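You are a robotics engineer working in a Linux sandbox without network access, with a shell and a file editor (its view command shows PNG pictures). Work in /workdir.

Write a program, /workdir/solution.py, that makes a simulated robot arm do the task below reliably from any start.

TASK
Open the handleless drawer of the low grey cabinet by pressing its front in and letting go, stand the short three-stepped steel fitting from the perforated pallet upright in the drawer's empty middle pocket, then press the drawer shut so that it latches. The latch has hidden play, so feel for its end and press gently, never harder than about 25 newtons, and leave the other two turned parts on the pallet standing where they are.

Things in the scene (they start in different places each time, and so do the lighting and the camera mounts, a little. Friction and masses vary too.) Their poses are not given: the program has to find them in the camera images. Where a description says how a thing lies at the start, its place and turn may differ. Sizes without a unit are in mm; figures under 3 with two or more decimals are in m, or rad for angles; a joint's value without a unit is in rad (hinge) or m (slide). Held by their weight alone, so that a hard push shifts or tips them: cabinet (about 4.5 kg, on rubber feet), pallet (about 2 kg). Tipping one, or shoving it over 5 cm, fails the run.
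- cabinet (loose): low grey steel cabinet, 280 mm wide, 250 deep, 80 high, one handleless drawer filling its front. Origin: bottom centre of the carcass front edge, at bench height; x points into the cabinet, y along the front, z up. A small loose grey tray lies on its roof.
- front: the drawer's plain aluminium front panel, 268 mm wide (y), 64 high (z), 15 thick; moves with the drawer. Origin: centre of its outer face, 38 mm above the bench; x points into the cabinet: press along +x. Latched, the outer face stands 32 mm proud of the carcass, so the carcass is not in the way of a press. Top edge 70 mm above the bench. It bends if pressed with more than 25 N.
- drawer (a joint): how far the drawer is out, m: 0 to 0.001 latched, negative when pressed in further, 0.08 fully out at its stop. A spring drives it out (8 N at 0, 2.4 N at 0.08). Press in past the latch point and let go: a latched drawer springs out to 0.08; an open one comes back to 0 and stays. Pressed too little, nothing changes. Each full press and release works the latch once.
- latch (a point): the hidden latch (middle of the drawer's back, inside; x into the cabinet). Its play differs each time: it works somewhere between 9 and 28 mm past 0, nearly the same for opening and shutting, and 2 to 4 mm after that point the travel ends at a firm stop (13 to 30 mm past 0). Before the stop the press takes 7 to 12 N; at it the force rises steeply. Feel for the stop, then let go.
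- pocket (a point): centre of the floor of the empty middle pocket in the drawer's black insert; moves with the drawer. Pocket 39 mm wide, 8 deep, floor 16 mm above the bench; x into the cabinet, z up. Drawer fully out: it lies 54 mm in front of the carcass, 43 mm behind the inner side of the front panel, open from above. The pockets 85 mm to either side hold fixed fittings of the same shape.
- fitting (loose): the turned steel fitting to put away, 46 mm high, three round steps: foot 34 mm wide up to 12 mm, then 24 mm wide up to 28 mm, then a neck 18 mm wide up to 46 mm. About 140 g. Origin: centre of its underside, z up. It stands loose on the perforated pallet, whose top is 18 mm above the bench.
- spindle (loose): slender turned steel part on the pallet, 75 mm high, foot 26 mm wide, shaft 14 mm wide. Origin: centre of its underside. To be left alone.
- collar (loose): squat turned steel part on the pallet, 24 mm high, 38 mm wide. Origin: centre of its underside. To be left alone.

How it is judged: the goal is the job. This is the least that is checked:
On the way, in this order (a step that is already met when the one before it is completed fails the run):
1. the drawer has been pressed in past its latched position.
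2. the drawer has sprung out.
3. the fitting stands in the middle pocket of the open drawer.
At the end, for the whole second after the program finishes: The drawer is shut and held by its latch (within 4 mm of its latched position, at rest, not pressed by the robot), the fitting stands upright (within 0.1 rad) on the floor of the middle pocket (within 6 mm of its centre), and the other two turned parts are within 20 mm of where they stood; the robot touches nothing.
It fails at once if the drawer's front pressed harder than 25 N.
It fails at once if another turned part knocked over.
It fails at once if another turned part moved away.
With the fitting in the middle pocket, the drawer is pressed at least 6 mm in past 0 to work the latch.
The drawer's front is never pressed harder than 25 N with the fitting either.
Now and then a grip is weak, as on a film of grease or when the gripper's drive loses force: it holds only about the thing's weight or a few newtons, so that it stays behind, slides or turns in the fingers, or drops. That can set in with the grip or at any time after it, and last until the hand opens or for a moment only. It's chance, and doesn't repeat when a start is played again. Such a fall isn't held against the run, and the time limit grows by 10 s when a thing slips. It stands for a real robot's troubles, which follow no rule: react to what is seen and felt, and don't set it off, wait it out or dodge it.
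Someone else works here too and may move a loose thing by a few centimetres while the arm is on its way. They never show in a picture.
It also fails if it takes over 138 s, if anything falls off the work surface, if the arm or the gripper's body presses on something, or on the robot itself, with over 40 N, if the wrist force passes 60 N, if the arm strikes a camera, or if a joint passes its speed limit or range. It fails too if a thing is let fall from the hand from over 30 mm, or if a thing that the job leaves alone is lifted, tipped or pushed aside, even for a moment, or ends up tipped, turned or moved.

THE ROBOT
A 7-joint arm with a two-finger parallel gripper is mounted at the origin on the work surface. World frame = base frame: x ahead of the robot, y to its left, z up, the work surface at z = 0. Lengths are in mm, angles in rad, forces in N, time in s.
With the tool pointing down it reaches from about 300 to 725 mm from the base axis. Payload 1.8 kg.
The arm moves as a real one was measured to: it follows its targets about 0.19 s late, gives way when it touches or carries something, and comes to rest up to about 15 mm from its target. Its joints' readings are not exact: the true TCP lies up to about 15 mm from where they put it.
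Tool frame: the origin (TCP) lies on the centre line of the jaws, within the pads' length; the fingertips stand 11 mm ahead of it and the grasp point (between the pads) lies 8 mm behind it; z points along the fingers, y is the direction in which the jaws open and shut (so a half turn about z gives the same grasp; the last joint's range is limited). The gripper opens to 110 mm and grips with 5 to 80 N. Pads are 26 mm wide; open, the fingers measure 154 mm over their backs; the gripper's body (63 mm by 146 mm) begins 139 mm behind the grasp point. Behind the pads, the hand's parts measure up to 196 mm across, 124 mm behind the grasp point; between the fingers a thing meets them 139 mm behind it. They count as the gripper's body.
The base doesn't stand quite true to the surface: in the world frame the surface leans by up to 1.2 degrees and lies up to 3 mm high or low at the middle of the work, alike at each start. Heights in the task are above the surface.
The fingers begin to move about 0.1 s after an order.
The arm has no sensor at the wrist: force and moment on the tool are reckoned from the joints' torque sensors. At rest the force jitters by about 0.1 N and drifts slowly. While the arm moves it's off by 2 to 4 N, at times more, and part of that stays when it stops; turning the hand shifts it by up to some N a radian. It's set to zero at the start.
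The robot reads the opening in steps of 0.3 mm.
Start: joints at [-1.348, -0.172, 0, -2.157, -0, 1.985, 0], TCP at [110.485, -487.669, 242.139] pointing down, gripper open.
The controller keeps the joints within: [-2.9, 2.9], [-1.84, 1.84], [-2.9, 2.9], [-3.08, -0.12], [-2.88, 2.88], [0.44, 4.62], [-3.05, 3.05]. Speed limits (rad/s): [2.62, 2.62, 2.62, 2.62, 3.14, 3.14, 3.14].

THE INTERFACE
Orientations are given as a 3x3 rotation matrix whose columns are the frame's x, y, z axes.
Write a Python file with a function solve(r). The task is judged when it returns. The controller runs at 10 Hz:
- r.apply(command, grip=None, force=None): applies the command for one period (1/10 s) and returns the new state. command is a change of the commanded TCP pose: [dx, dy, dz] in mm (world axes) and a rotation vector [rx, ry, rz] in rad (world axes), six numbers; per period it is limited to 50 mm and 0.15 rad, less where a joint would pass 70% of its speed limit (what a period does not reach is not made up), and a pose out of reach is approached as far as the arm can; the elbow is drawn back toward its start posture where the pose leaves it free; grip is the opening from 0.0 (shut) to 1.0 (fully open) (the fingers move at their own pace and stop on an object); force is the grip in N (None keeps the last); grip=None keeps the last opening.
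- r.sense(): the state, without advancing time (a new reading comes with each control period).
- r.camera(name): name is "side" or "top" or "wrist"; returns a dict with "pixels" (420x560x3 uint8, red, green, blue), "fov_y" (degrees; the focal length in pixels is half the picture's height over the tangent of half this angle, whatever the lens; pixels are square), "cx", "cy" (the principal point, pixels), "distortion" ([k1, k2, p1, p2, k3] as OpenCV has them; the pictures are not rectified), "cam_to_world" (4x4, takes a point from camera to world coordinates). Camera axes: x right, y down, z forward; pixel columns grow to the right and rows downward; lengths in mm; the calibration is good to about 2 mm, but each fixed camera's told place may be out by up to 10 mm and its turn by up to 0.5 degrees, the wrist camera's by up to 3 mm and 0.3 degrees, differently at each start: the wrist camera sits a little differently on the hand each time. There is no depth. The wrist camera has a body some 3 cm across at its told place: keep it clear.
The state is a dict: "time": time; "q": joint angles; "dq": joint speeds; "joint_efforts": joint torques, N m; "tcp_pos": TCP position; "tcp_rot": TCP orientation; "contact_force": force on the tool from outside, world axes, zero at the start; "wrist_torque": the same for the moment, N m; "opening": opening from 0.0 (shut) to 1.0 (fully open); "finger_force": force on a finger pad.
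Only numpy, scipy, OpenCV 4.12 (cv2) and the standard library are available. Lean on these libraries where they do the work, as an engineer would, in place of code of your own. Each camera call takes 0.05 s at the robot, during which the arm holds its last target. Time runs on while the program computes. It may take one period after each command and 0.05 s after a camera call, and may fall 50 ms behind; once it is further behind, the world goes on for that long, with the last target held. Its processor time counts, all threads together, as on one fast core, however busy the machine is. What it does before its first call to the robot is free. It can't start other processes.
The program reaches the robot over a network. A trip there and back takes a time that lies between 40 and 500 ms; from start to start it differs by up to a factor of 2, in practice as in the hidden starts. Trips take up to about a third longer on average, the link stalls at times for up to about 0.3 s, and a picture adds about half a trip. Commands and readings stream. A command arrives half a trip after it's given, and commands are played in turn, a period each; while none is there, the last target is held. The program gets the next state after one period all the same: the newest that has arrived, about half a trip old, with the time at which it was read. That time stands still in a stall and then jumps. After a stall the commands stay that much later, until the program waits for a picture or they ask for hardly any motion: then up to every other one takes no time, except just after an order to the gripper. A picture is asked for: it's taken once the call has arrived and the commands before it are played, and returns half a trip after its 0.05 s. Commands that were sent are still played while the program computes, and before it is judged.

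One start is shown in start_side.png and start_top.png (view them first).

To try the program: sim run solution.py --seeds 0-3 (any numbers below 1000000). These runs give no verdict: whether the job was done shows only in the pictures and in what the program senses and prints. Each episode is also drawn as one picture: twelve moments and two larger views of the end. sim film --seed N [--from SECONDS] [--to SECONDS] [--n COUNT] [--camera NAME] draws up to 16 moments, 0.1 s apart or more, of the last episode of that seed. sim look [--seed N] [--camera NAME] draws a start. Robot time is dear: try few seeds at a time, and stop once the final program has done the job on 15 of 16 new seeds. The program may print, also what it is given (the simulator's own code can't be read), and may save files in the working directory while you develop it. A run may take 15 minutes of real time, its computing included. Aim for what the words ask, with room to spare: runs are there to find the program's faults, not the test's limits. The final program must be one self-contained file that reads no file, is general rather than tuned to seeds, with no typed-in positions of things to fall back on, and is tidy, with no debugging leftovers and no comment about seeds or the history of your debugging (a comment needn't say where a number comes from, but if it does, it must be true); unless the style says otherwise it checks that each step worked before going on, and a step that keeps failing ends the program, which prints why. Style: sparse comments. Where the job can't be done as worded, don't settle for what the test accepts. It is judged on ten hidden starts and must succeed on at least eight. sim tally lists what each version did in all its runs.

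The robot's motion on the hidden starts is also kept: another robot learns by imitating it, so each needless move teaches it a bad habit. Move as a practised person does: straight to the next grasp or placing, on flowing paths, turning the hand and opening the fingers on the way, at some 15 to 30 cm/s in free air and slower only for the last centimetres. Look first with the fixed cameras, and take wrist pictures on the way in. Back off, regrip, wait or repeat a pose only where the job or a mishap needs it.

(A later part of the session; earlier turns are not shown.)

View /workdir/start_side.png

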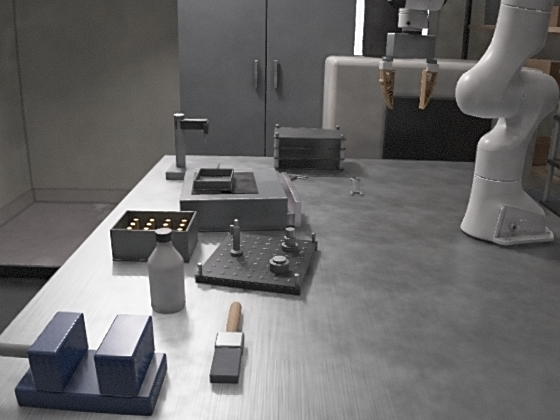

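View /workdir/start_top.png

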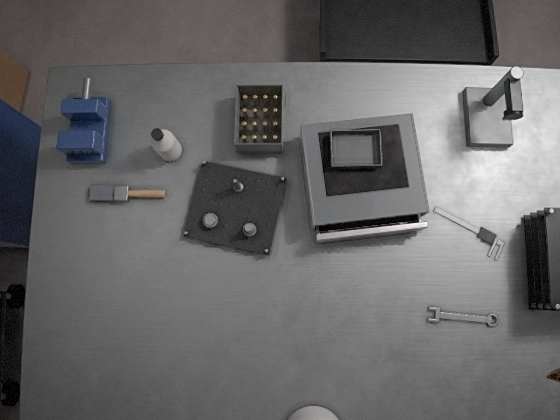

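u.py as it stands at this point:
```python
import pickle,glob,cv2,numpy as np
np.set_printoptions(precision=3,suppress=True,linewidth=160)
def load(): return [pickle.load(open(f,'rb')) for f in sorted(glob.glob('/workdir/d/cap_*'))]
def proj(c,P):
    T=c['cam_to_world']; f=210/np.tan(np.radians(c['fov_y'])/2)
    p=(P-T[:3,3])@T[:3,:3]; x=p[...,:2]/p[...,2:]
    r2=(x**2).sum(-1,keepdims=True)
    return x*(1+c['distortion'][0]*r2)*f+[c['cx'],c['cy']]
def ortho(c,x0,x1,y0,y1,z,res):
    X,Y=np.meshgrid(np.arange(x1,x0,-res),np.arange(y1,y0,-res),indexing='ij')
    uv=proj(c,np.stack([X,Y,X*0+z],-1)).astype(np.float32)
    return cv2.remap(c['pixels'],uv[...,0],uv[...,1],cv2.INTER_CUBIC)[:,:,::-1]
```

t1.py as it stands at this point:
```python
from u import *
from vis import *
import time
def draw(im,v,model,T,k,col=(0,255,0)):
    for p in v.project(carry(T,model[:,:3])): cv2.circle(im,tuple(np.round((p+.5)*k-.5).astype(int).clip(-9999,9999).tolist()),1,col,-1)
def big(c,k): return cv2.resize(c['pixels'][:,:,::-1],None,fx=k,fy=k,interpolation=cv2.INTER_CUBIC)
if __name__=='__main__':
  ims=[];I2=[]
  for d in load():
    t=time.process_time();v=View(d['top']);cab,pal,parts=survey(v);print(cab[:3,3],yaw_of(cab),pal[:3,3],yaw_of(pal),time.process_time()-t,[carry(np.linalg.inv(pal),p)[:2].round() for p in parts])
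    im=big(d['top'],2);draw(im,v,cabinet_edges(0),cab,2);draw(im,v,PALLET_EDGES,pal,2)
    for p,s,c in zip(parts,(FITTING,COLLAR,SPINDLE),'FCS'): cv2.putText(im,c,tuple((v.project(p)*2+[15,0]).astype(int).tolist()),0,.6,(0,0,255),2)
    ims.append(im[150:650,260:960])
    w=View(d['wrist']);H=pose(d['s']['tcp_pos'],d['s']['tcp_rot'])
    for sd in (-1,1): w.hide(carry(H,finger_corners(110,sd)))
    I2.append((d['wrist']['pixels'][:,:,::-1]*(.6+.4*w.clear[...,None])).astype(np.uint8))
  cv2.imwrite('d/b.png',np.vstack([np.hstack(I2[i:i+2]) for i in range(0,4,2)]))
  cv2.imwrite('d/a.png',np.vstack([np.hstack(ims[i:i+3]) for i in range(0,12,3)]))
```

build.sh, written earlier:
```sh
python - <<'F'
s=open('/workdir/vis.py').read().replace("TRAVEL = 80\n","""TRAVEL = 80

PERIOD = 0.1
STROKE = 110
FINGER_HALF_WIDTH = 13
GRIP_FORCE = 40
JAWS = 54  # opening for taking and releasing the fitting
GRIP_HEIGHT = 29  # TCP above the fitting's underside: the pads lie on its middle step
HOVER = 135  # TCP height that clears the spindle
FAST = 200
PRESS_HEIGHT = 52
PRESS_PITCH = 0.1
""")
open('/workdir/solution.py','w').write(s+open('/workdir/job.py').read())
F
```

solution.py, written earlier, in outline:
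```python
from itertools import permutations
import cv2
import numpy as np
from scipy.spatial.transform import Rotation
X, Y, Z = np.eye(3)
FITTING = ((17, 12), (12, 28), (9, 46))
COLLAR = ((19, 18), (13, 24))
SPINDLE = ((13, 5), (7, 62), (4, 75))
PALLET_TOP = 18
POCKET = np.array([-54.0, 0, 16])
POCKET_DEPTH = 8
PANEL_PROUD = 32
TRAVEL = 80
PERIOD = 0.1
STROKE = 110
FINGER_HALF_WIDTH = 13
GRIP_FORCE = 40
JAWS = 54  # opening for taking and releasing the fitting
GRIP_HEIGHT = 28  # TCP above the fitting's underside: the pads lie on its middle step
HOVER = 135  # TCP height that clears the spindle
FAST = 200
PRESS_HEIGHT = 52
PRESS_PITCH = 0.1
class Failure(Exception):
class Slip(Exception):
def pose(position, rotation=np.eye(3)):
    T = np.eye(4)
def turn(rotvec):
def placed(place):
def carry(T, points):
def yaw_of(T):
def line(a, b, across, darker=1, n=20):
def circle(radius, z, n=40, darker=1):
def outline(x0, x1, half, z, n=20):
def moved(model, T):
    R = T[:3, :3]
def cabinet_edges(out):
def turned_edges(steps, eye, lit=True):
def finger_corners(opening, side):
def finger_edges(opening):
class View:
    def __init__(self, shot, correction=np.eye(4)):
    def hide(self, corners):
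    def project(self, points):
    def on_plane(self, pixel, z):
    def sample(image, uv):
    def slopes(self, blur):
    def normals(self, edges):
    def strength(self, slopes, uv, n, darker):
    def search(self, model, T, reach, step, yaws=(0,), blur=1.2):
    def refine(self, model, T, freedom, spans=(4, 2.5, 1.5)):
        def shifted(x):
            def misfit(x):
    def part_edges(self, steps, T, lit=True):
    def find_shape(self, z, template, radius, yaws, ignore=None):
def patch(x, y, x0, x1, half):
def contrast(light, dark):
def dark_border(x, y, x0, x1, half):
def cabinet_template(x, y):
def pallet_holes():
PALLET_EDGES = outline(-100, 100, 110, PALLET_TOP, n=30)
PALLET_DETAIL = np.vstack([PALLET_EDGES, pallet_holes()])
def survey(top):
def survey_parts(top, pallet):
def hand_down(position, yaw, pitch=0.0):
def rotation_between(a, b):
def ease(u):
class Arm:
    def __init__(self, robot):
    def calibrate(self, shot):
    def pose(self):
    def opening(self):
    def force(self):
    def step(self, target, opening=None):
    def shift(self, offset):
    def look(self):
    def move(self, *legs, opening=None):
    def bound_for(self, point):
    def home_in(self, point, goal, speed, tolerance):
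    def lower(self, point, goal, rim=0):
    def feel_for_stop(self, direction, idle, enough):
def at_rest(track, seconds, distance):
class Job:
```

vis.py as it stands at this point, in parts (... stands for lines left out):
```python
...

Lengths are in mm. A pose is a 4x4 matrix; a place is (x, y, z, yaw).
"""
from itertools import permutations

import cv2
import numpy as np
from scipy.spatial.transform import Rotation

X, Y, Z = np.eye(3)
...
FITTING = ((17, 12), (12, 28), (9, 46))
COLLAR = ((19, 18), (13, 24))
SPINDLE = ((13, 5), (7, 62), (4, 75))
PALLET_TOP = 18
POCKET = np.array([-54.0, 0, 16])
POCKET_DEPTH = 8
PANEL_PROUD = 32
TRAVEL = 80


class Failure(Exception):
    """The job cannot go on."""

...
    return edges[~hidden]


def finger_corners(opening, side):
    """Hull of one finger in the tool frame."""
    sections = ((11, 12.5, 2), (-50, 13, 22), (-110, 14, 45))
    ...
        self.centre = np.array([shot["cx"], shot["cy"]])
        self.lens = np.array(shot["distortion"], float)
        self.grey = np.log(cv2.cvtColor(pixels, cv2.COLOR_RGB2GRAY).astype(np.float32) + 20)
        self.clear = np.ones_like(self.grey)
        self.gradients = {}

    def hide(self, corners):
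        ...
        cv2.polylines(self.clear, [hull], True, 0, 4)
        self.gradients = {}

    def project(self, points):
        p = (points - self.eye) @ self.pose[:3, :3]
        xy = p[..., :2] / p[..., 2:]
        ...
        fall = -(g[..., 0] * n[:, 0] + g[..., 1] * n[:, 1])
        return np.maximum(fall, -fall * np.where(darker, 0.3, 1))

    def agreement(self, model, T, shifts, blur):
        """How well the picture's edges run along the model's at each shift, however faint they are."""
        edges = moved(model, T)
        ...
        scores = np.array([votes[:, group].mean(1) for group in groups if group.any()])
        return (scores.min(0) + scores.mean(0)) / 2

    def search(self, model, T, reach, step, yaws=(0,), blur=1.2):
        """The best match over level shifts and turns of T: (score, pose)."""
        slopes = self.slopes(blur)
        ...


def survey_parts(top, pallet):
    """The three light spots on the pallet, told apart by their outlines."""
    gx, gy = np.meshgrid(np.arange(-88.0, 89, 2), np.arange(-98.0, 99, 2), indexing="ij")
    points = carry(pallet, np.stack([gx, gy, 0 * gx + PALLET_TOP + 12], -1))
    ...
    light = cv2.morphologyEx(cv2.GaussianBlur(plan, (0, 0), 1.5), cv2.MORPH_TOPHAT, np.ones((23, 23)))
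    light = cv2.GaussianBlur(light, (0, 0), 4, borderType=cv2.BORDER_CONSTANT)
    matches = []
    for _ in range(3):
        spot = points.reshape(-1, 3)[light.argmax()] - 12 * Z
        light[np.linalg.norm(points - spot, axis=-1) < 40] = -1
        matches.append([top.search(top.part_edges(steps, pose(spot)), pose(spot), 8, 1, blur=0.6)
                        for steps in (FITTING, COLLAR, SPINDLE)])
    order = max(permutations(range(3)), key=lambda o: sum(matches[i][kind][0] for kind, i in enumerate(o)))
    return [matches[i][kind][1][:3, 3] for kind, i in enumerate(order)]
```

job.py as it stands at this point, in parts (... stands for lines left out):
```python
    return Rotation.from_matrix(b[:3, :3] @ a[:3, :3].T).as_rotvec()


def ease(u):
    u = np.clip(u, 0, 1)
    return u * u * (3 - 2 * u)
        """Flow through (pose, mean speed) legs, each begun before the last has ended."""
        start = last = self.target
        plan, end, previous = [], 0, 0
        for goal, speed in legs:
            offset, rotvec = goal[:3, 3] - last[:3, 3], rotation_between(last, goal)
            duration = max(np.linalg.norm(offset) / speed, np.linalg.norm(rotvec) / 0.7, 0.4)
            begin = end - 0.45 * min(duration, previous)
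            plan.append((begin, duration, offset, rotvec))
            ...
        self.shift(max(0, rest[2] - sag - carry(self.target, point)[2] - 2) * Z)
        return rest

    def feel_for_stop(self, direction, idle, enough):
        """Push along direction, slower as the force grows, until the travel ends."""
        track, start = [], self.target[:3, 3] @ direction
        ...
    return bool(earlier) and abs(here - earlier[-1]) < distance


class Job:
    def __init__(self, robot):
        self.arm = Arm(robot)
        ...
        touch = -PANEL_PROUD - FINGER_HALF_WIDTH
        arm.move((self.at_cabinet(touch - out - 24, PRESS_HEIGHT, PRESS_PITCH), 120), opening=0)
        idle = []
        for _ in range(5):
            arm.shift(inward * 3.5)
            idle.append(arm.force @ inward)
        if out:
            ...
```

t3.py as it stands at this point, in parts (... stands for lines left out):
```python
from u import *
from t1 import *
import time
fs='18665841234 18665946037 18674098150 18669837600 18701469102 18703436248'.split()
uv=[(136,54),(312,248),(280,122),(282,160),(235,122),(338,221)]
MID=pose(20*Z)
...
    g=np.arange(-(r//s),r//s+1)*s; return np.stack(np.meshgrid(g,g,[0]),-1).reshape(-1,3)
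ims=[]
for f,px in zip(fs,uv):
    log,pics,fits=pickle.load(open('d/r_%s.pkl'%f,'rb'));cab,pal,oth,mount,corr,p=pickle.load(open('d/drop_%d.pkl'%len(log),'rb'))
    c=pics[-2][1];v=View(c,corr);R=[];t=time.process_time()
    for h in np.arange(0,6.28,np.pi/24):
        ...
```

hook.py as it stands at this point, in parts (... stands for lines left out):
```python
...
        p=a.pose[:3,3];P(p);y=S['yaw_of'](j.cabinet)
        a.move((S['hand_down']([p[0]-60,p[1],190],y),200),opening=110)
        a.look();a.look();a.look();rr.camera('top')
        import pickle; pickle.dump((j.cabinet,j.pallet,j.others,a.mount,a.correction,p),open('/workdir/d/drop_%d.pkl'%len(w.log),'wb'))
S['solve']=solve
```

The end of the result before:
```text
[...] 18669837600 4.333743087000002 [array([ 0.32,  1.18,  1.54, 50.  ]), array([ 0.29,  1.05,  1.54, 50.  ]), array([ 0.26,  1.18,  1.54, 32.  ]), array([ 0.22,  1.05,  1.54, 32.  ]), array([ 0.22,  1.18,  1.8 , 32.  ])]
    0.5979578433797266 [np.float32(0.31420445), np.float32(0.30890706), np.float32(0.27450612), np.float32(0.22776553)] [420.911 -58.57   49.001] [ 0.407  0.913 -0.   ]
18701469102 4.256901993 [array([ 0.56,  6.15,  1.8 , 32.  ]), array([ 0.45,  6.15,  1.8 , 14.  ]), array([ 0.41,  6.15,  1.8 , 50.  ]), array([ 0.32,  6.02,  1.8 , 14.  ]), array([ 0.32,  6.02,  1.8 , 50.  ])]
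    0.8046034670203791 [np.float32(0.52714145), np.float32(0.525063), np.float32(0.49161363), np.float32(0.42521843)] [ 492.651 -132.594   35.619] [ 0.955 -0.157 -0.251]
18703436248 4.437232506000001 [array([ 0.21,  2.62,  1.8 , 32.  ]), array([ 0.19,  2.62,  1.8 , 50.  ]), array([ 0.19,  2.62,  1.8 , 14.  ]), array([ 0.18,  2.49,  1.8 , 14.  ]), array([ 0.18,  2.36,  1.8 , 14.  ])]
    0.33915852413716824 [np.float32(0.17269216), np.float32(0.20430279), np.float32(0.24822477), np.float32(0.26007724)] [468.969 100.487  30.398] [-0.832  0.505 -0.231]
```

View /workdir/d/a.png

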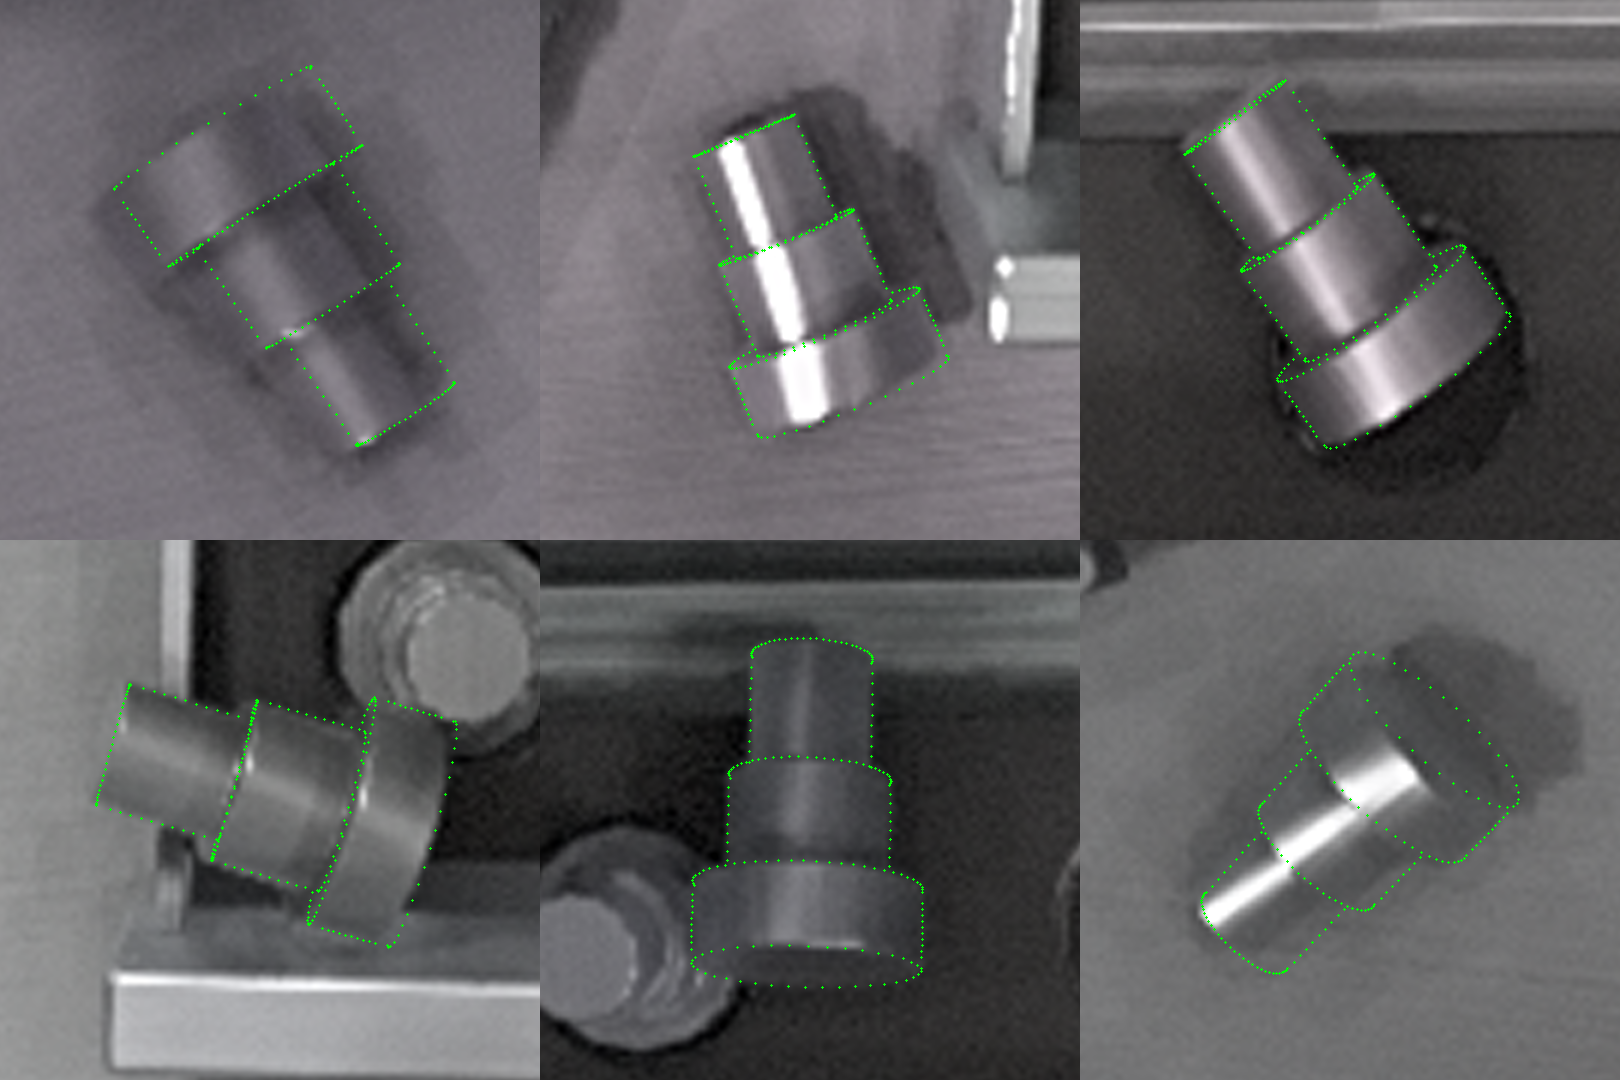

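```bash
cd /workdir; python - <<'E'
s=open('vis.py').read()
def rep(a,b,new):
    global s
    i=s.index(a);j=s.index(b,i);s=s[:i]+new+s[j:]
rep('    def agreement','    def search','''    def agreement(self, T, reach, blur=1.1):
        """How well the edges, however faint, run along a fitting's near T: (score, pose).

        reach is in pixels. Rims and either flank all have to agree, which parallel lines do not.
        """
        if blur not in self.directions:
            g = self.slopes(blur) @ np.array([1, 1j], np.complex64)
            self.directions[blur] = np.pad(g * g / (abs(g) ** 2 + 0.05 ** 2), BORDER)
        T = facing(T, self.eye)
        sight = carry(np.linalg.inv(T), self.eye)
        uv, n = self.normals(moved(fitting_sketch(round(np.arctan2(sight[0], sight[2]), 1)), T))
        n = n @ (1, 1j)
        corner = (uv.round().astype(int) + BORDER - reach).clip(0, self.size + 2 * (BORDER - reach) - 1)
        windows = sliding_window_view(self.directions[blur], (2 * reach + 1,) * 2)[corner[:, 1], corner[:, 0]]
        foot, middle = self.project(carry(T, np.array([0 * Z, MIDDLE])))
        side = np.sin(np.angle(n) - np.angle((middle - foot) @ (1, 1j)))
        groups = np.array([abs(side) <= 0.75, side > 0.75, side < -0.75])
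        weights = groups / groups.sum(1, keepdims=True).clip(1) * np.conj(n * n)
        scores = (weights.astype(np.complex64) @ windows.reshape(len(n), -1)).real
        score = (scores.min(0) + scores.mean(0)) / 2
        row, column = divmod(score.argmax(), 2 * reach + 1)
        centre = carry(T, MIDDLE)
        return score.max(), pose(self.on_plane(middle + (column - reach, row - reach), centre[2]) - centre) @ T

    def busy_spots(self, count):
        """Pixels around which edges run in more than one direction."""
        g = np.tanh(self.slopes(1.4) / 0.2)
        xx, xy, yy = (cv2.GaussianBlur(g[..., i] * g[..., j], (0, 0), 10) for i, j in ((0, 0), (0, 1), (1, 1)))
        busy = xx + yy - np.hypot(xx - yy, 2 * xy)
        peaks = np.argwhere((busy == cv2.dilate(busy, np.ones((21, 21)))) & (self.clear > 0))
        return peaks[np.argsort(-busy[tuple(peaks.T)])[:count], ::-1]

''')
rep('    def hide','    def project','''    def hide(self, corners, solid=True):
        hull = cv2.convexHull(self.project(corners).round().astype(np.int32))
        if solid:
            cv2.fillConvexPoly(self.clear, hull, 0)
        cv2.polylines(self.clear, [hull], True, 0, 4)
        self.gradients, self.directions = {}, {}

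    def hide_part(self, steps, T):
        for radius, top in steps:
            self.hide(carry(T, np.vstack([circle(radius + 1, z, 16)[:, :3] for z in (0, top)])))

''')
s=s.replace('''np.ones_like(self.grey)
        self.gradients = {}''','''np.ones_like(self.grey)
        self.gradients, self.directions = {}, {}''')
s=s.replace('''def finger_corners(''','''@cache
def fitting_sketch(angle):
    """The fitting's edges as seen from angle off its axis, on its +x side."""
    return turned_edges(FITTING, 300 * np.array([np.sin(angle), 0, np.cos(angle)]), lit=False)[::2]


def facing(T, point):
    """T spun about its own z until its x points toward point."""
    x, y, _ = carry(np.linalg.inv(T), point)
    return T @ placed((0, 0, 0, np.arctan2(y, x)))


def leaning(centre, heading, tilt):
    """The fitting with its middle at centre and its neck tilted toward heading."""
    return pose(centre, turn(heading * Z) @ turn(tilt * Y)) @ pose(-MIDDLE)


def tilt_of(T):
    return np.arccos(np.clip(T[2, 2], -1, 1))


def heading_of(T):
    return np.arctan2(T[1, 2], T[0, 2])


def finger_corners(''')
s=s.replace("from itertools import permutations\n","from functools import cache\nfrom itertools import permutations, product\n").replace("from scipy.spatial","from numpy.lib.stride_tricks import sliding_window_view\nfrom scipy.spatial")
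s=s.replace("PALLET_TOP = 18\n","MIDDLE = 20 * Z  # of the fitting\nLYING_TILT, LYING_HEIGHT = 1.8, 15  # its axis and middle when it lies on a flat surface\nPALLET_TOP = 18\n").replace("TRAVEL = 80\n","TRAVEL = 80\n\nBORDER = 60  # pixels of padding around a picture\n")
s=s.replace("for _ in range(3):\n        spot","for _ in range(5):\n        spot").replace("permutations(range(3))","permutations(range(5), 3)").replace("The three light spots","The light spots")
open('vis.py','w').write(s)

s=open('job.py').read()
s=s.replace('''def ease(u)''','''def twist(T):
    """The hand's turn away from the arm's own direction, which the last joint has to make."""
    return (yaw_of(T) - np.arctan2(T[1, 3], T[0, 3]) + np.pi) % (2 * np.pi) - np.pi


def hand_points(opening):
    """Points on the fingers, the gripper's body and the camera, in the tool frame."""
    fingers = [(x, side * (opening / 2 + share * (3 + 0.33 * (11 - z))), z) for x, side, share, z
               in product((-14, 0, 14), (-1, 1), (0, 0.5, 1), (11, 3, -6, -16, -28, -42, -58, -76, -100))]
    body = list(product((-36, 36), (-100, -50, 0, 50, 100), (-130, -180, -230, -290))) + [(95, -11, -200)]
    return np.array(fingers + body, float)


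def ease(u)''')
s=s.replace('''        for goal, speed in legs:
            offset, rotvec = goal[:3, 3] - last[:3, 3], rotation_between(last, goal)
''','''        legs = list(legs)
        while legs:
            goal, speed = legs.pop(0)
            if abs(twist(goal) - twist(last)) > 2.4:
                x, y, z = (last[:3, 3] + goal[:3, 3]) / 2
                legs.insert(0, (goal, speed))
                goal = hand_down((x, y, z), np.arctan2(y, x) + (twist(goal) + twist(last)) / 2)
            offset, rotvec = goal[:3, 3] - last[:3, 3], rotation_between(last, goal)
''')
s=s.replace('''    def feel_for_stop''','''    def grip(self):
        track, before = [], self.opening
        for _ in range(25):
            self.step(self.target, 0)
            track.append((self.state["time"], self.opening))
            if self.opening < before - 4 and at_rest(track, 0.1, 0.7):
                break
        self.holding = True

    def release(self):
        self.holding = False
        for _ in range(3):
            self.step(self.target, JAWS)

    def feel_for_stop''')
s=s[:s.index('class Job:')]+'''class Scene:
    """Where the things are, in the arm's own coordinates once the wrist camera has seen them."""

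    def __init__(self, top):
        self.cabinet, self.pallet, (fitting, *others) = survey(top)
        self.fitting = pose(fitting)
        self.collar, self.spindle = (carry(np.linalg.inv(self.pallet), p) for p in others)

    @property
    def seat(self):
        return self.cabinet @ pose(POCKET)

    def level(self, position, yaw):
        """A pose that lies true to the bench."""
        return pose(position, self.pallet[:3, :3] @ turn((yaw - yaw_of(self.pallet)) * Z))

    def surface(self, points):
        """Height of what lies under points, the fitting and the other turned parts left out."""
        x, y, above_cabinet = carry(np.linalg.inv(self.cabinet), points).T
        u, v, above_pallet = carry(np.linalg.inv(self.pallet), points).T
        y, u, v = abs(y), abs(u), abs(v)
        drawer = (x > -114) & (x < 0) & (y < 123)
        to_fixed = np.hypot(x - POCKET[0], y - 85)
        solids = [((x >= 0) & (x < 250) & (y < 140), 80), ((x > -114) & (x < -97) & (y < 135), 70),
                  (drawer & ((y > 117) | (x > -12)), 50), (drawer, POCKET[2] + POCKET_DEPTH),
                  ((u < 100) & (v < 110), PALLET_TOP), (np.hypot(u - 93, v - 103) < 6, PALLET_TOP + 22)]
        solids += [(to_fixed < radius, POCKET[2] + top) for radius, top in FITTING]
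        above = np.where(np.hypot(u, v) < np.hypot(x + 54, y), above_pallet, above_cabinet)
        return points[:, 2] - above + np.max([where * height for where, height in solids], axis=0)

    def surface_around(self, point, radius):
        return self.surface(point + np.vstack([circle(r, 0, 16)[:, :3] for r in (0, radius / 2, radius)]))

    def clashes(self, points):
        """A count of the points that would touch something, with the parts to be left alone weighing most."""
        count = (points[:, 2] < self.surface(points)).sum()
        local = carry(np.linalg.inv(self.pallet), points)
        for place, radius, height in ((self.collar, 26, 30), (self.spindle, 22, 85)):
            count += 20 * ((np.hypot(*(local - place).T[:2]) < radius) & (local[:, 2] < place[2] + height)).sum()
        return count

    def see_shut_drawer(self, view, reach):
        model = cabinet_edges(0)
        _, T = view.search(model[::2], self.cabinet, reach, 3, np.arange(-reach, reach + 1, 6) / 250, blur=2.5)
        fit, T = view.refine(model, T, (5, 10, 6, 0, 0, 0.05), (6, 3, 1.5))
        if fit > 0.35:
            self.cabinet = T
        return fit > 0.35

    def see_open_drawer(self, view, reach):
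        """Locate the open drawer by the two fittings fixed in it."""
        def model(seat):
            return np.vstack([moved(view.part_edges(FITTING, seat @ side), side) for side in NEIGHBOURS])

        _, T = view.search(model(self.seat)[::3], self.seat, reach, 2.5, np.arange(-reach, reach + 1, 6) / 250, 2.2)
        _, T = view.search(model(T), T, 3, 1, (-0.012, 0, 0.012))
        for spans in ((5, 3), (2, 1.5)):
            fit, T = view.refine(model(T), T, (4, 4, 8, 0, 0, 0.03), spans)
        if fit > 0.4:
            self.cabinet = T @ pose(-POCKET)
        return fit > 0.4

    def see_pallet(self, view):
        """Follow the pallet and its parts if it was moved, and take the bench's lean from it."""
        _, start = view.search(PALLET_EDGES[::3], self.pallet, 52, 4, np.arange(-0.24, 0.25, 0.04), blur=3)
        fits = []
        for height in (-7, 0, 7):
            _, T = view.search(PALLET_DETAIL[::2], pose(height * Z) @ start, 6, 1.5, (-0.02, 0, 0.02))
            fits.append(view.refine(PALLET_DETAIL, T, (3, 3, 5, 0.015, 0.015, 0.02), (4, 2.5, 1.5)))
        fit, T = max(fits, key=lambda f: f[0])
        if fit > 0.25:
            self.pallet, self.fitting = T, T @ np.linalg.inv(self.pallet) @ self.fitting
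            self.cabinet = self.level(self.cabinet[:3, 3], yaw_of(self.cabinet))

    def see_standing(self, view, around, reach):
        """Look for the fitting upright near around, at the same height."""
        def match(steps, T, reach):
            for stride, span, step, blur in ((2, reach, 1.5, 1.6), (1, 3, 0.5, 1.0)):
                _, T = view.search(view.part_edges(steps, T)[::stride], T, span, step, blur=blur)
            return view.refine(view.part_edges(steps, T), T, (3, 3, 0, 0, 0, 0), (2.5, 1.5))

        fit, T = match(FITTING, self.level(around, 0), reach)
        if fit < 0.45:
            return False
        if match(COLLAR, T, 6)[0] > fit:
            self.collar = carry(np.linalg.inv(self.pallet), T[:3, 3])
            return False
        self.fitting = T
        return True

    def see_seated(self, view):
        """Whether the fitting stands upright on the floor of the pocket."""
        if not self.see_standing(view, self.seat[:3, 3], 9):
            return False
        _, T = view.refine(view.part_edges(FITTING, self.fitting), self.fitting, (3, 3, 0, 0.2, 0.2, 0), (4, 2.5, 1.5))
        return np.linalg.norm(self.fitting[:3, 3] - self.seat[:3, 3]) < 4.5 and T[:3, 2] @ self.seat[:3, 2] > np.cos(0.09)

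    def see_fallen(self, view, pixels=None):
        """Look for the fitting in any attitude, near the given pixels or wherever something shows."""
        view.hide_part(COLLAR, self.pallet @ pose(self.collar))
        view.hide_part(SPINDLE, self.pallet @ pose(self.spindle))
        for side in NEIGHBOURS:
            view.hide_part(FITTING, self.seat @ side)
        view.hide(carry(self.seat, circle(19.5, POCKET_DEPTH)[:, :3]), solid=False)
        matches = [self.match_fallen(view, pixel) for pixel in (view.busy_spots(8) if pixels is None else pixels)]
        score, T = max(matches, key=lambda m: m[0], default=(0, None))
        if score > 0.17:
            self.fitting = T
        return score > 0.17

    def match_fallen(self, view, pixel):
        ground = self.surface_around(view.on_plane(pixel, 30), 30)
        low, high = ground.min(), ground.max()
        flat = high - low < 4
        if flat:
            rests = [(0, ground[0] + MIDDLE[2]), (LYING_TILT, ground[0] + LYING_HEIGHT)]
        else:
            rests = product((0, 0.3, 0.7, 1.2, 1.5, LYING_TILT), np.arange(low + 14, min(high, low + 30) + 20, 16))
        poses = [leaning(view.on_plane(pixel, z), heading, tilt) for tilt, z in rests
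                 for heading in np.linspace(0, 2 * np.pi, 1 + int(44 * np.sin(tilt)), endpoint=False)]
        fits = []
        for _, T in sorted((view.agreement(T, 22) for T in poses), key=lambda m: -m[0])[:4]:
            for spans in ((3, 2), (1.5,)):
                frame = placed(np.r_[carry(T, MIDDLE), heading_of(T)])
                local = np.linalg.inv(frame) @ T
                freedom = (4, 4, 0, 0, 0, 0.1) if flat else (4, 4, 5, 0.1, 0.1, 0.1)
                T = view.refine(moved(view.part_edges(FITTING, T, lit=False), local), frame, freedom, spans)[1] @ local
            sunk = self.surface(carry(T, MIDDLE)[None])[0] + 4 > carry(T, MIDDLE)[2]
            fits.append((0 if sunk else view.agreement(T, 0)[0], T))
        return max(fits, key=lambda m: m[0])

    def plan_grasp(self, yaw):
        """The clearest grasp on the fitting's middle step, turned from yaw as little as may be: (pose, opening)."""
        tilt, heading = tilt_of(self.fitting), heading_of(self.fitting)
        if tilt < 0.12:
            attitudes = [(abs(d), yaw + d, 0) for d in np.arange(-4, 5) * 0.4]
        else:
            sides = ((0, -1), (np.pi, 1)) if tilt < 0.7 else ((0, -1),)
            attitudes = [(4 * abs(d) + 2 * (1 - share) + 0.2 * (1 - np.cos(heading + flip - yaw)),
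                          heading + flip + d, sign * share * min(tilt, 0.45))
                         for (flip, sign), d, share in product(sides, (0, -0.15, 0.15, -0.3, 0.3), (1, 0.5, 0))]
        grasps = []
        for (cost, direction, pitch), opening, along in product(attitudes, (JAWS, 44, 36), (GRIP_HEIGHT, 34)):
            hand = hand_down(carry(self.fitting, along * Z), direction, pitch) @ pose(-3 * Z)
            tips = carry(hand, np.array([(-FINGER_HALF_WIDTH, 0, 11), (FINGER_HALF_WIDTH, 0, 11)]))
            hand = hand @ pose(-max(0, self.surface_around(tips.mean(0), 8).min() + 1 - tips[:, 2].min()) * Z)
            if abs(twist(hand)) < 2.85:
                cost += (JAWS - opening) / 20 + (along > GRIP_HEIGHT) + self.clashes(carry(hand, hand_points(opening)))
                grasps.append((cost, hand, opening))
        return min(grasps, key=lambda g: g[0])[1:]

    def plan_stand(self, held, now):
        """The hand's pose that sets the held fitting on free bench, as upright as the hand can lean."""
        pitch = np.clip(np.arctan2(held[0, 2], -held[2, 2]), -0.8, 1.1)
        options = []
        for radius, bearing, side in product((340, 380, 420, 460), np.arange(-0.45, 0.5, 0.1), (-1, 1)):
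            spot = radius * np.array([np.cos(bearing), np.sin(bearing), 0])
            ground = self.surface_around(spot, 75)
            hand = hand_down(spot, bearing + side * np.pi / 2, pitch)
            foot = carry(hand @ held, circle(FITTING[0][0], 0)[:, :3])
            hand[2, 3] += ground[0] - foot[:, 2].min()
            cost = 100 * (ground.max() > 12) + self.clashes(carry(pose(-4 * Z) @ hand, hand_points(JAWS + 20)))
            options.append((cost + abs(twist(hand) - twist(now)) + np.linalg.norm(spot - now[:3, 3]) / 300, hand))
        return min(options, key=lambda o: o[0])[1]


class Job:
    def __init__(self, robot):
        self.arm = Arm(robot)
        self.scene = Scene(self.arm.overview)
        self.held = None  # the fitting's pose in the tool frame

    def at_cabinet(self, x, z, pitch=PRESS_PITCH):
        cabinet = self.scene.cabinet
        return hand_down(carry(cabinet, np.array([x, 0, z])), yaw_of(cabinet), pitch)

    def press(self, out, attempt):
        """Go down ahead of the front and push it in to its stop."""
        arm, inward = self.arm, self.scene.cabinet[:3, 0]
        touch = -PANEL_PROUD - FINGER_HALF_WIDTH
        arm.move((self.at_cabinet(touch - out - 24, PRESS_HEIGHT), 120), opening=0)
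        idle = []
        for _ in range(5):
            arm.shift(inward * 3.5)
            idle.append(arm.force @ inward)
        while out and (self.at_cabinet(touch + 4, PRESS_HEIGHT)[:3, 3] - arm.target[:3, 3]) @ inward > 0:
            arm.shift(inward * 7)
        arm.feel_for_stop(inward, np.median(idle), 15.5 + 1.5 * attempt)

    def open_drawer(self):
        arm, scene = self.arm, self.scene
        for attempt in range(3):
            arm.move((self.at_cabinet(-75, 125), FAST), opening=0)
            if not any(scene.see_shut_drawer(arm.look()[0], 54) for _ in range(2)):
                raise Failure("the shut drawer is not to be seen")
            self.press(0, attempt)
            arm.move((self.at_cabinet(-140, PRESS_HEIGHT), 130), (self.at_cabinet(-140, HOVER, 0), 150))
            if any(scene.see_open_drawer(arm.look()[0], reach) for reach in (18, 54)):
                return
        raise Failure("the drawer does not spring out")

    def shut_drawer(self):
        arm, scene = self.arm, self.scene
        for attempt in range(3):
            self.press(TRAVEL, attempt)
            arm.move((self.at_cabinet(-90, PRESS_HEIGHT), 110), (self.at_cabinet(-90, 125), 150))
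            for reach in (12, 54):
                view, _ = arm.look()
                if scene.see_open_drawer(view, reach):
                    break
                if scene.see_shut_drawer(view, reach):
                    return
            arm.move((self.at_cabinet(-145, 125), FAST))
        raise Failure("the drawer does not latch")

    def go_to_pallet(self):
        arm, scene = self.arm, self.scene
        above = np.r_[scene.fitting[:2, 3], HOVER + scene.cabinet[2, 3]]
        arm.move((hand_down(above, yaw_of(scene.cabinet)), FAST), opening=JAWS)
        view, _ = arm.look()
        scene.see_pallet(view)
        if not scene.see_standing(view, scene.fitting[:3, 3], 54):
            self.hunt(scene.fitting[:3, 3])

    def hunt(self, near):
        """Find the fitting again around near; returns whether it stands in the pocket."""
        arm, scene = self.arm, self.scene
        yaw = yaw_of(arm.target)
        legs = [(pose((HOVER - arm.target[2, 3]) * Z) @ arm.target, 120)] if arm.target[2, 3] < HOVER - 15 else []
        for offset in ((-45, 0), (-170, 0), (60, 0), (-45, 150), (-45, -150)):
            spot = (near + turn(yaw * Z)[:, :2] @ offset)[:2]
            spot *= np.clip(np.linalg.norm(spot), 310, 680) / np.linalg.norm(spot)
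            hand = hand_down(np.r_[spot, 170], yaw)
            hand = hand @ placed((0, 0, 0, twist(hand) - np.clip(twist(hand), -2.8, 2.8)))
            arm.move(*legs, (hand, FAST), opening=JAWS)
            legs = []
            view, _ = arm.look()
            if scene.see_seated(view):
                return True
            if tilt_of(scene.fitting) < 0.12 and scene.see_standing(view, scene.fitting[:3, 3], 12):
                return False
            if scene.see_fallen(view):
                return False
        raise Failure("the fitting is lost")

    def pick(self):
        arm, scene = self.arm, self.scene
        upright = tilt_of(scene.fitting) < 0.12
        for _ in range(3):
            hand, opening = scene.plan_grasp(yaw_of(scene.cabinet))
            ready = hand @ pose(-45 * Z)
            legs = [(ready, 100)]
            if np.linalg.norm((ready - arm.target)[:2, 3]) > 20 or np.linalg.norm(rotation_between(arm.target, hand)) > 0.3:
                legs.insert(0, (pose(max(0, min(arm.target[2, 3], HOVER) - ready[2, 3]) * Z) @ ready, FAST))
            arm.move(*legs, opening=opening)
            view, _ = arm.look()
            before = scene.fitting
            if not (upright and scene.see_standing(view, before[:3, 3], 45)
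                    or scene.see_fallen(view, [view.project(carry(before, MIDDLE))])):
                raise Slip
            change = carry(scene.fitting, MIDDLE) - carry(before, MIDDLE)
            if np.linalg.norm(change) < 12 and scene.fitting[:3, 2] @ before[:3, 2] > np.cos(0.2):
                break
        arm.home_in(np.zeros(3), hand[:3, 3] + change, 60, (3, 2.5, 1.5))
        arm.grip()
        held = np.linalg.inv(arm.pose) @ scene.fitting
        self.held = centred(held)
        self.grip_width = arm.opening

    def see_held(self, view, hand):
        """Update the fitting's pose in the hand, where it may have slid or turned."""
        def fit(held, freedom):
            model = view.part_edges(FITTING, hand @ held, lit=False)
            _, T = view.search(model, hand @ held, 2, 0.5, blur=1.0)
            return np.linalg.inv(hand) @ view.refine(model, T, freedom, (3, 2, 1.5))[1]

        held = fit(self.held, (3, 1, 0.3, 0, 0.03, 0))
        score = view.agreement(hand @ held, 0)[0]
        if score < 0.15 or abs(self.arm.opening - self.grip_width) > 1 or abs(held[0, 3] - self.held[0, 3]) > 2.5:
            pad = pose(6 * Z)
            guesses = [pad @ pose(slide * Z, turn(angle * Y)) @ np.linalg.inv(pad) @ self.held
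                       for slide, angle in product(np.arange(0, 27, 2), np.arange(-6, 7) * 0.12)]
            guesses.sort(key=lambda guess: -view.agreement(hand @ guess, 1)[0])
            for guess in guesses[:4]:
                guess = fit(guess, (1, 0.5, 2, 0, 0.05, 0))
                if view.agreement(hand @ guess, 0)[0] > score - 0.01:
                    held, score = guess, view.agreement(hand @ guess, 0)[0]
        self.held, self.grip_width = held, self.arm.opening

    def askew(self):
        return -self.held[2, 2] < np.cos(0.4)

    def over_pocket(self, height):
        """The hand's pose that holds the fitting upright, height above the pocket's floor."""
        return self.scene.seat @ pose(height * Z) @ np.linalg.inv(self.held)

    def lift(self):
        return pose(max(HOVER + 8 - self.arm.target[2, 3], 0) * Z) @ self.arm.target, 150

    def stand_up(self):
        """Stand a fitting that is held askew on the bench, to take it anew from above."""
        arm, scene = self.arm, self.scene
        hand = scene.plan_stand(self.held, arm.target)
        foot = carry(self.held, circle(FITTING[0][0], 0)[:, :3])
        lowest = foot[carry(hand, foot)[:, 2].argmin()]
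        arm.move(self.lift(), (pose((HOVER + 8 - hand[2, 3]) * Z) @ hand, FAST), (pose(25 * Z) @ hand, 110))
        arm.lower(lowest, carry(hand, lowest))
        spot = carry(arm.pose, self.held[:3, 3])
        arm.release()
        clear = pose(12 * Z) @ arm.target @ pose(-40 * Z)
        arm.move((clear, 60), (pose(90 * Z) @ clear, 150))
        scene.fitting = pose(np.r_[spot[:2], scene.surface(spot[None])])
        return self.hunt(spot)

    def place(self):
        """Put the held fitting in the pocket; returns whether it stands there."""
        arm, scene = self.arm, self.scene
        if self.askew():
            return self.stand_up()
        arm.move(self.lift(), (self.over_pocket(90), FAST))
        for tries in range(4):
            view, hand = arm.look()
            if not scene.see_open_drawer(view, 18 if tries else 54) and not scene.see_open_drawer(arm.look()[0], 60):
                raise Failure("the open drawer is not to be seen")
            self.see_held(view, hand)
            if self.askew():
                return self.stand_up()
            ready = self.over_pocket(42)
            if tries and np.linalg.norm((ready - hand)[:2, 3]) < 15 and np.linalg.norm(rotation_between(hand, ready)) < 0.08:
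                floor = scene.seat[:3, 3]
                if arm.lower(self.held[:3, 3], floor, POCKET_DEPTH)[2] < floor[2] + 4.5 or tries > 1:
                    break
                arm.move((pose(34 * Z) @ arm.target, 60))
            else:
                arm.move((pose((arm.target - hand)[:3, 3] * (0.7, 0.7, 0)) @ ready, 90))
        else:
            raise Failure("the fitting cannot be lined up with the pocket")
        arm.release()
        arm.move((pose(75 * Z) @ arm.target, 130), (self.at_cabinet(-130, 125), FAST))
        view, _ = arm.look()
        scene.see_open_drawer(view, 18)
        return scene.see_seated(view) or self.hunt(scene.seat[:3, 3])

    def put_away(self):
        self.go_to_pallet()
        for _ in range(7):
            try:
                self.pick()
                seated = self.place()
            except Slip:
                seated = self.hunt(self.arm.pose[:3, 3])
            if seated:
                return
        raise Failure("the fitting does not get into the pocket")


def centred(held):
    """A fitting's pose in the tool frame after the flat pads have squared it, its x as near the tool's as can be."""
    angle = np.arctan2(held[0, 2], -held[2, 2])
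    rotation = turn(-angle * Y) @ np.diag([1.0, -1, -1])
    return pose(carry(held, MIDDLE) * (1, 0, 1), rotation) @ pose(-MIDDLE)


def solve(r):
    try:
        job = Job(r)
        job.open_drawer()
        job.put_away()
        job.shut_drawer()
    except Failure as why:
        print("Stopped:", why)
'''
s=s.replace('''class Scene:''','''NEIGHBOURS = [pose(85 * side * Y) for side in (-1, 1)]


class Scene:''').replace("        self.held = None  # the fitting's pose in the tool frame\n","        self.held = None  # the fitting's pose in the tool frame\n        self.grip_width = None\n")
open('job.py','w').write(s)
E
sed -i 's/^GRIP_HEIGHT = 28 .*/GRIP_HEIGHT = 26  # where the pads meet the fitting, along its axis/' build.sh; sh build.sh
cat > t4.py <<'E'
from u import *
from solution import *
from t1 import draw,big
import time
fs='18665841234 18665946037 18674098150 18669837600 18701469102 18703436248'.split()
ims=[]
for f in fs:
    log,pics,fits=pickle.load(open('d/r_%s.pkl'%f,'rb'));cab,pal,oth,mount,corr,p=pickle.load(open('d/drop_%d.pkl'%len(log),'rb'))
    S=Scene(View(pics[0][1]))
    def look(i,op):
        v=View(pics[i][1],corr);H=v.pose@np.linalg.inv(mount)
        for sd in(-1,1): v.hide(carry(H,finger_corners(op,sd)))
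        return v
    t=time.process_time();S.see_pallet(look(4,54));print(f,'pallet',S.pallet[:3,3],pal[:3,3],S.pallet[:2,2],time.process_time()-t,S.collar,S.spindle);S.cabinet=cab
    for i in (-4,-2):
        v=look(i,110);t=time.process_time();ok=S.see_fallen(v);t=time.process_time()-t
        sp=v.busy_spots(8);print('  ',ok,'%.1f'%t,carry(S.fitting,MIDDLE),S.fitting[:3,2],np.array([S.match_fallen(v,q)[0] for q in sp]))
    h,op=S.plan_grasp(yaw_of(cab));print('   grasp',h[:3,3],h[:3,2],twist(h),op,S.clashes(carry(h,hand_points(op))))
    st=S.plan_stand(centred(np.linalg.inv(h)@S.fitting),h);print('   stand',st[:3,3],st[:3,2],(st@centred(np.linalg.inv(h)@S.fitting))[:3,2])
    im=(big(pics[-2][1],1.1)*cv2.resize(.6+.4*v.clear,None,fx=1.1,fy=1.1)[...,None]).astype(np.uint8);draw(im,v,v.part_edges(FITTING,S.fitting,False)[::2],S.fitting,1.1);ims.append(im)
    for k,q in enumerate(sp): cv2.putText(im,str(k),tuple((q*1.1).astype(int).tolist()),0,.5,(0,0,255),2)
cv2.imwrite('d/a.png',np.vstack([np.hstack(ims[:3]),np.hstack(ims[3:])]))
E
python t4.py
```

View /workdir/d/a.png

```text
18665841234 pallet [472.915 183.668  -3.416] [472.852 183.643  -3.531] [-0.011  0.014] 0.09952871600000002 [-45.574  46.195  18.   ] [-41.731 -42.963  18.   ]
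   True 19.3 [648.865 135.028  14.234] [-0.92  -0.319 -0.227] [0.    0.284 0.161 0.251 0.    0.399 0.212 0.317]
   True 16.2 [649.114 134.761  14.202] [-0.921 -0.317 -0.227] [0.    0.171 0.    0.237 0.351 0.267 0.245 0.262]
   grasp [642.518 132.071  15.589] [ 0.351  0.257 -0.9  ] -2.7123224308622214 36 0
   stand [415.284 -62.764  27.594] [-0.133 -0.881 -0.454] [-0.038 -0.254  0.966]
18665946037 pallet [519.059 129.957  -2.94 ] [521.302 128.958  -1.008] [-0.011  0.022] 0.1015507760000105 [-49.007  46.264  18.   ] [-50.511 -38.604  18.   ]
   True 18.9 [441.037 -16.974  18.661] [ 0.929  0.275 -0.248] [0.286 0.171 0.421 0.212 0.268 0.276 0.317 0.135]
   True 22.9 [441.145 -16.677  19.708] [ 0.928  0.274 -0.251] [0.248 0.175 0.433 0.279 0.229 0.22  0.222 0.   ]
   grasp [455.229 -12.116  18.897] [-0.362 -0.241 -0.9  ] 0.6137632471845 36 1
   stand [336.182 -50.809  36.423] [ 0.133  0.881 -0.454] [0.042 0.279 0.959]
18674098150 pallet [522.382 288.25    0.43 ] [522.335 288.232   0.34 ] [-0.017  0.006] 0.0868519820000131 [-43.217  43.178  18.   ] [-45.02  -45.802  18.   ]
   True 21.5 [548.487 -80.88   43.16 ] [-0.284 -0.535  0.796] [0.253 0.258 0.158 0.136 0.236 0.    0.146 0.231]
   True 24.6 [425.587 183.498  44.693] [ 0.452 -0.378  0.808] [0.238 0.236 0.258 0.228 0.227 0.    0.211 0.169]
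   grasp [429.301 180.391  52.24 ] [-0.334  0.279 -0.9  ] -1.0944046723511498 54 0
   stand [406.943 103.91   29.797] [ 0.044 -0.174 -0.984] [-0.  0.  1.]
18669837600 pallet [492.109 284.88   -0.091] [492.175 284.724   0.034] [-0.016  0.001] 0.10473363799999902 [48.004  2.992 18.   ] [-39.989 -43.015  18.   ]
   True 23.5 [ 432.254 -305.666   14.993] [-0.283  0.594  0.753] [0.172 0.237 0.261 0.22  0.227 0.248 0.208 0.26 ]
   True 19.7 [412.919 -55.165  48.6  ] [ 0.521  0.842 -0.139] [0.    0.246 0.259 0.302 0.176 0.27  0.269 0.249]
   grasp [421.198 -42.519  49.352] [-0.328 -0.286 -0.9  ] 0.8172824561872991 54 9
   stand [375.733  56.786  37.796] [-0.133  0.881 -0.454] [-0.025  0.164  0.986]
18701469102 pallet [414.025 185.105  -1.807] [414.053 185.088  -1.807] [-0.008 -0.002] 0.08906622000000652 [-46.07   44.998  18.   ] [-49.212 -42.937  18.   ]
   True 17.8 [ 492.359 -131.502   38.381] [ 0.956 -0.152 -0.252] [0.175 0.282 0.445 0.262 0.144 0.141 0.042 0.22 ]
   True 20.5 [ 492.658 -132.684   36.29 ] [ 0.956 -0.154 -0.251] [0.038 0.194 0.282 0.473 0.204 0.271 0.165 0.125]
   grasp [ 499.885 -134.089   41.637] [-0.212  0.068 -0.975] -0.04805949063937609 36 0
   stand [329.43  -84.117  35.774] [-0.22  -0.864 -0.454] [-0.119 -0.467  0.876]
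18703436248 pallet [544.205 282.137  -1.329] [544.329 278.044   5.452] [-0.016  0.01 ] 0.09261641599999848 [50.661  5.544 18.   ] [-47.324  43.703  18.   ]
   True 14.7 [472.052  86.485  14.474] [-0.905  0.361 -0.227] [0.217 0.236 0.23  0.284 0.145 0.183 0.215 0.184]
   True 15.8 [472.456  86.261  14.483] [-0.889  0.397 -0.227] [0.228 0.214 0.31  0.192 0.136 0.161 0.    0.182]
   grasp [465.931  89.179  15.821] [ 0.397 -0.178 -0.9  ] 2.532027917581189 54 0
   stand [415.284  62.764  30.489] [-0.133  0.881 -0.454] [-0.037  0.245  0.969]
```

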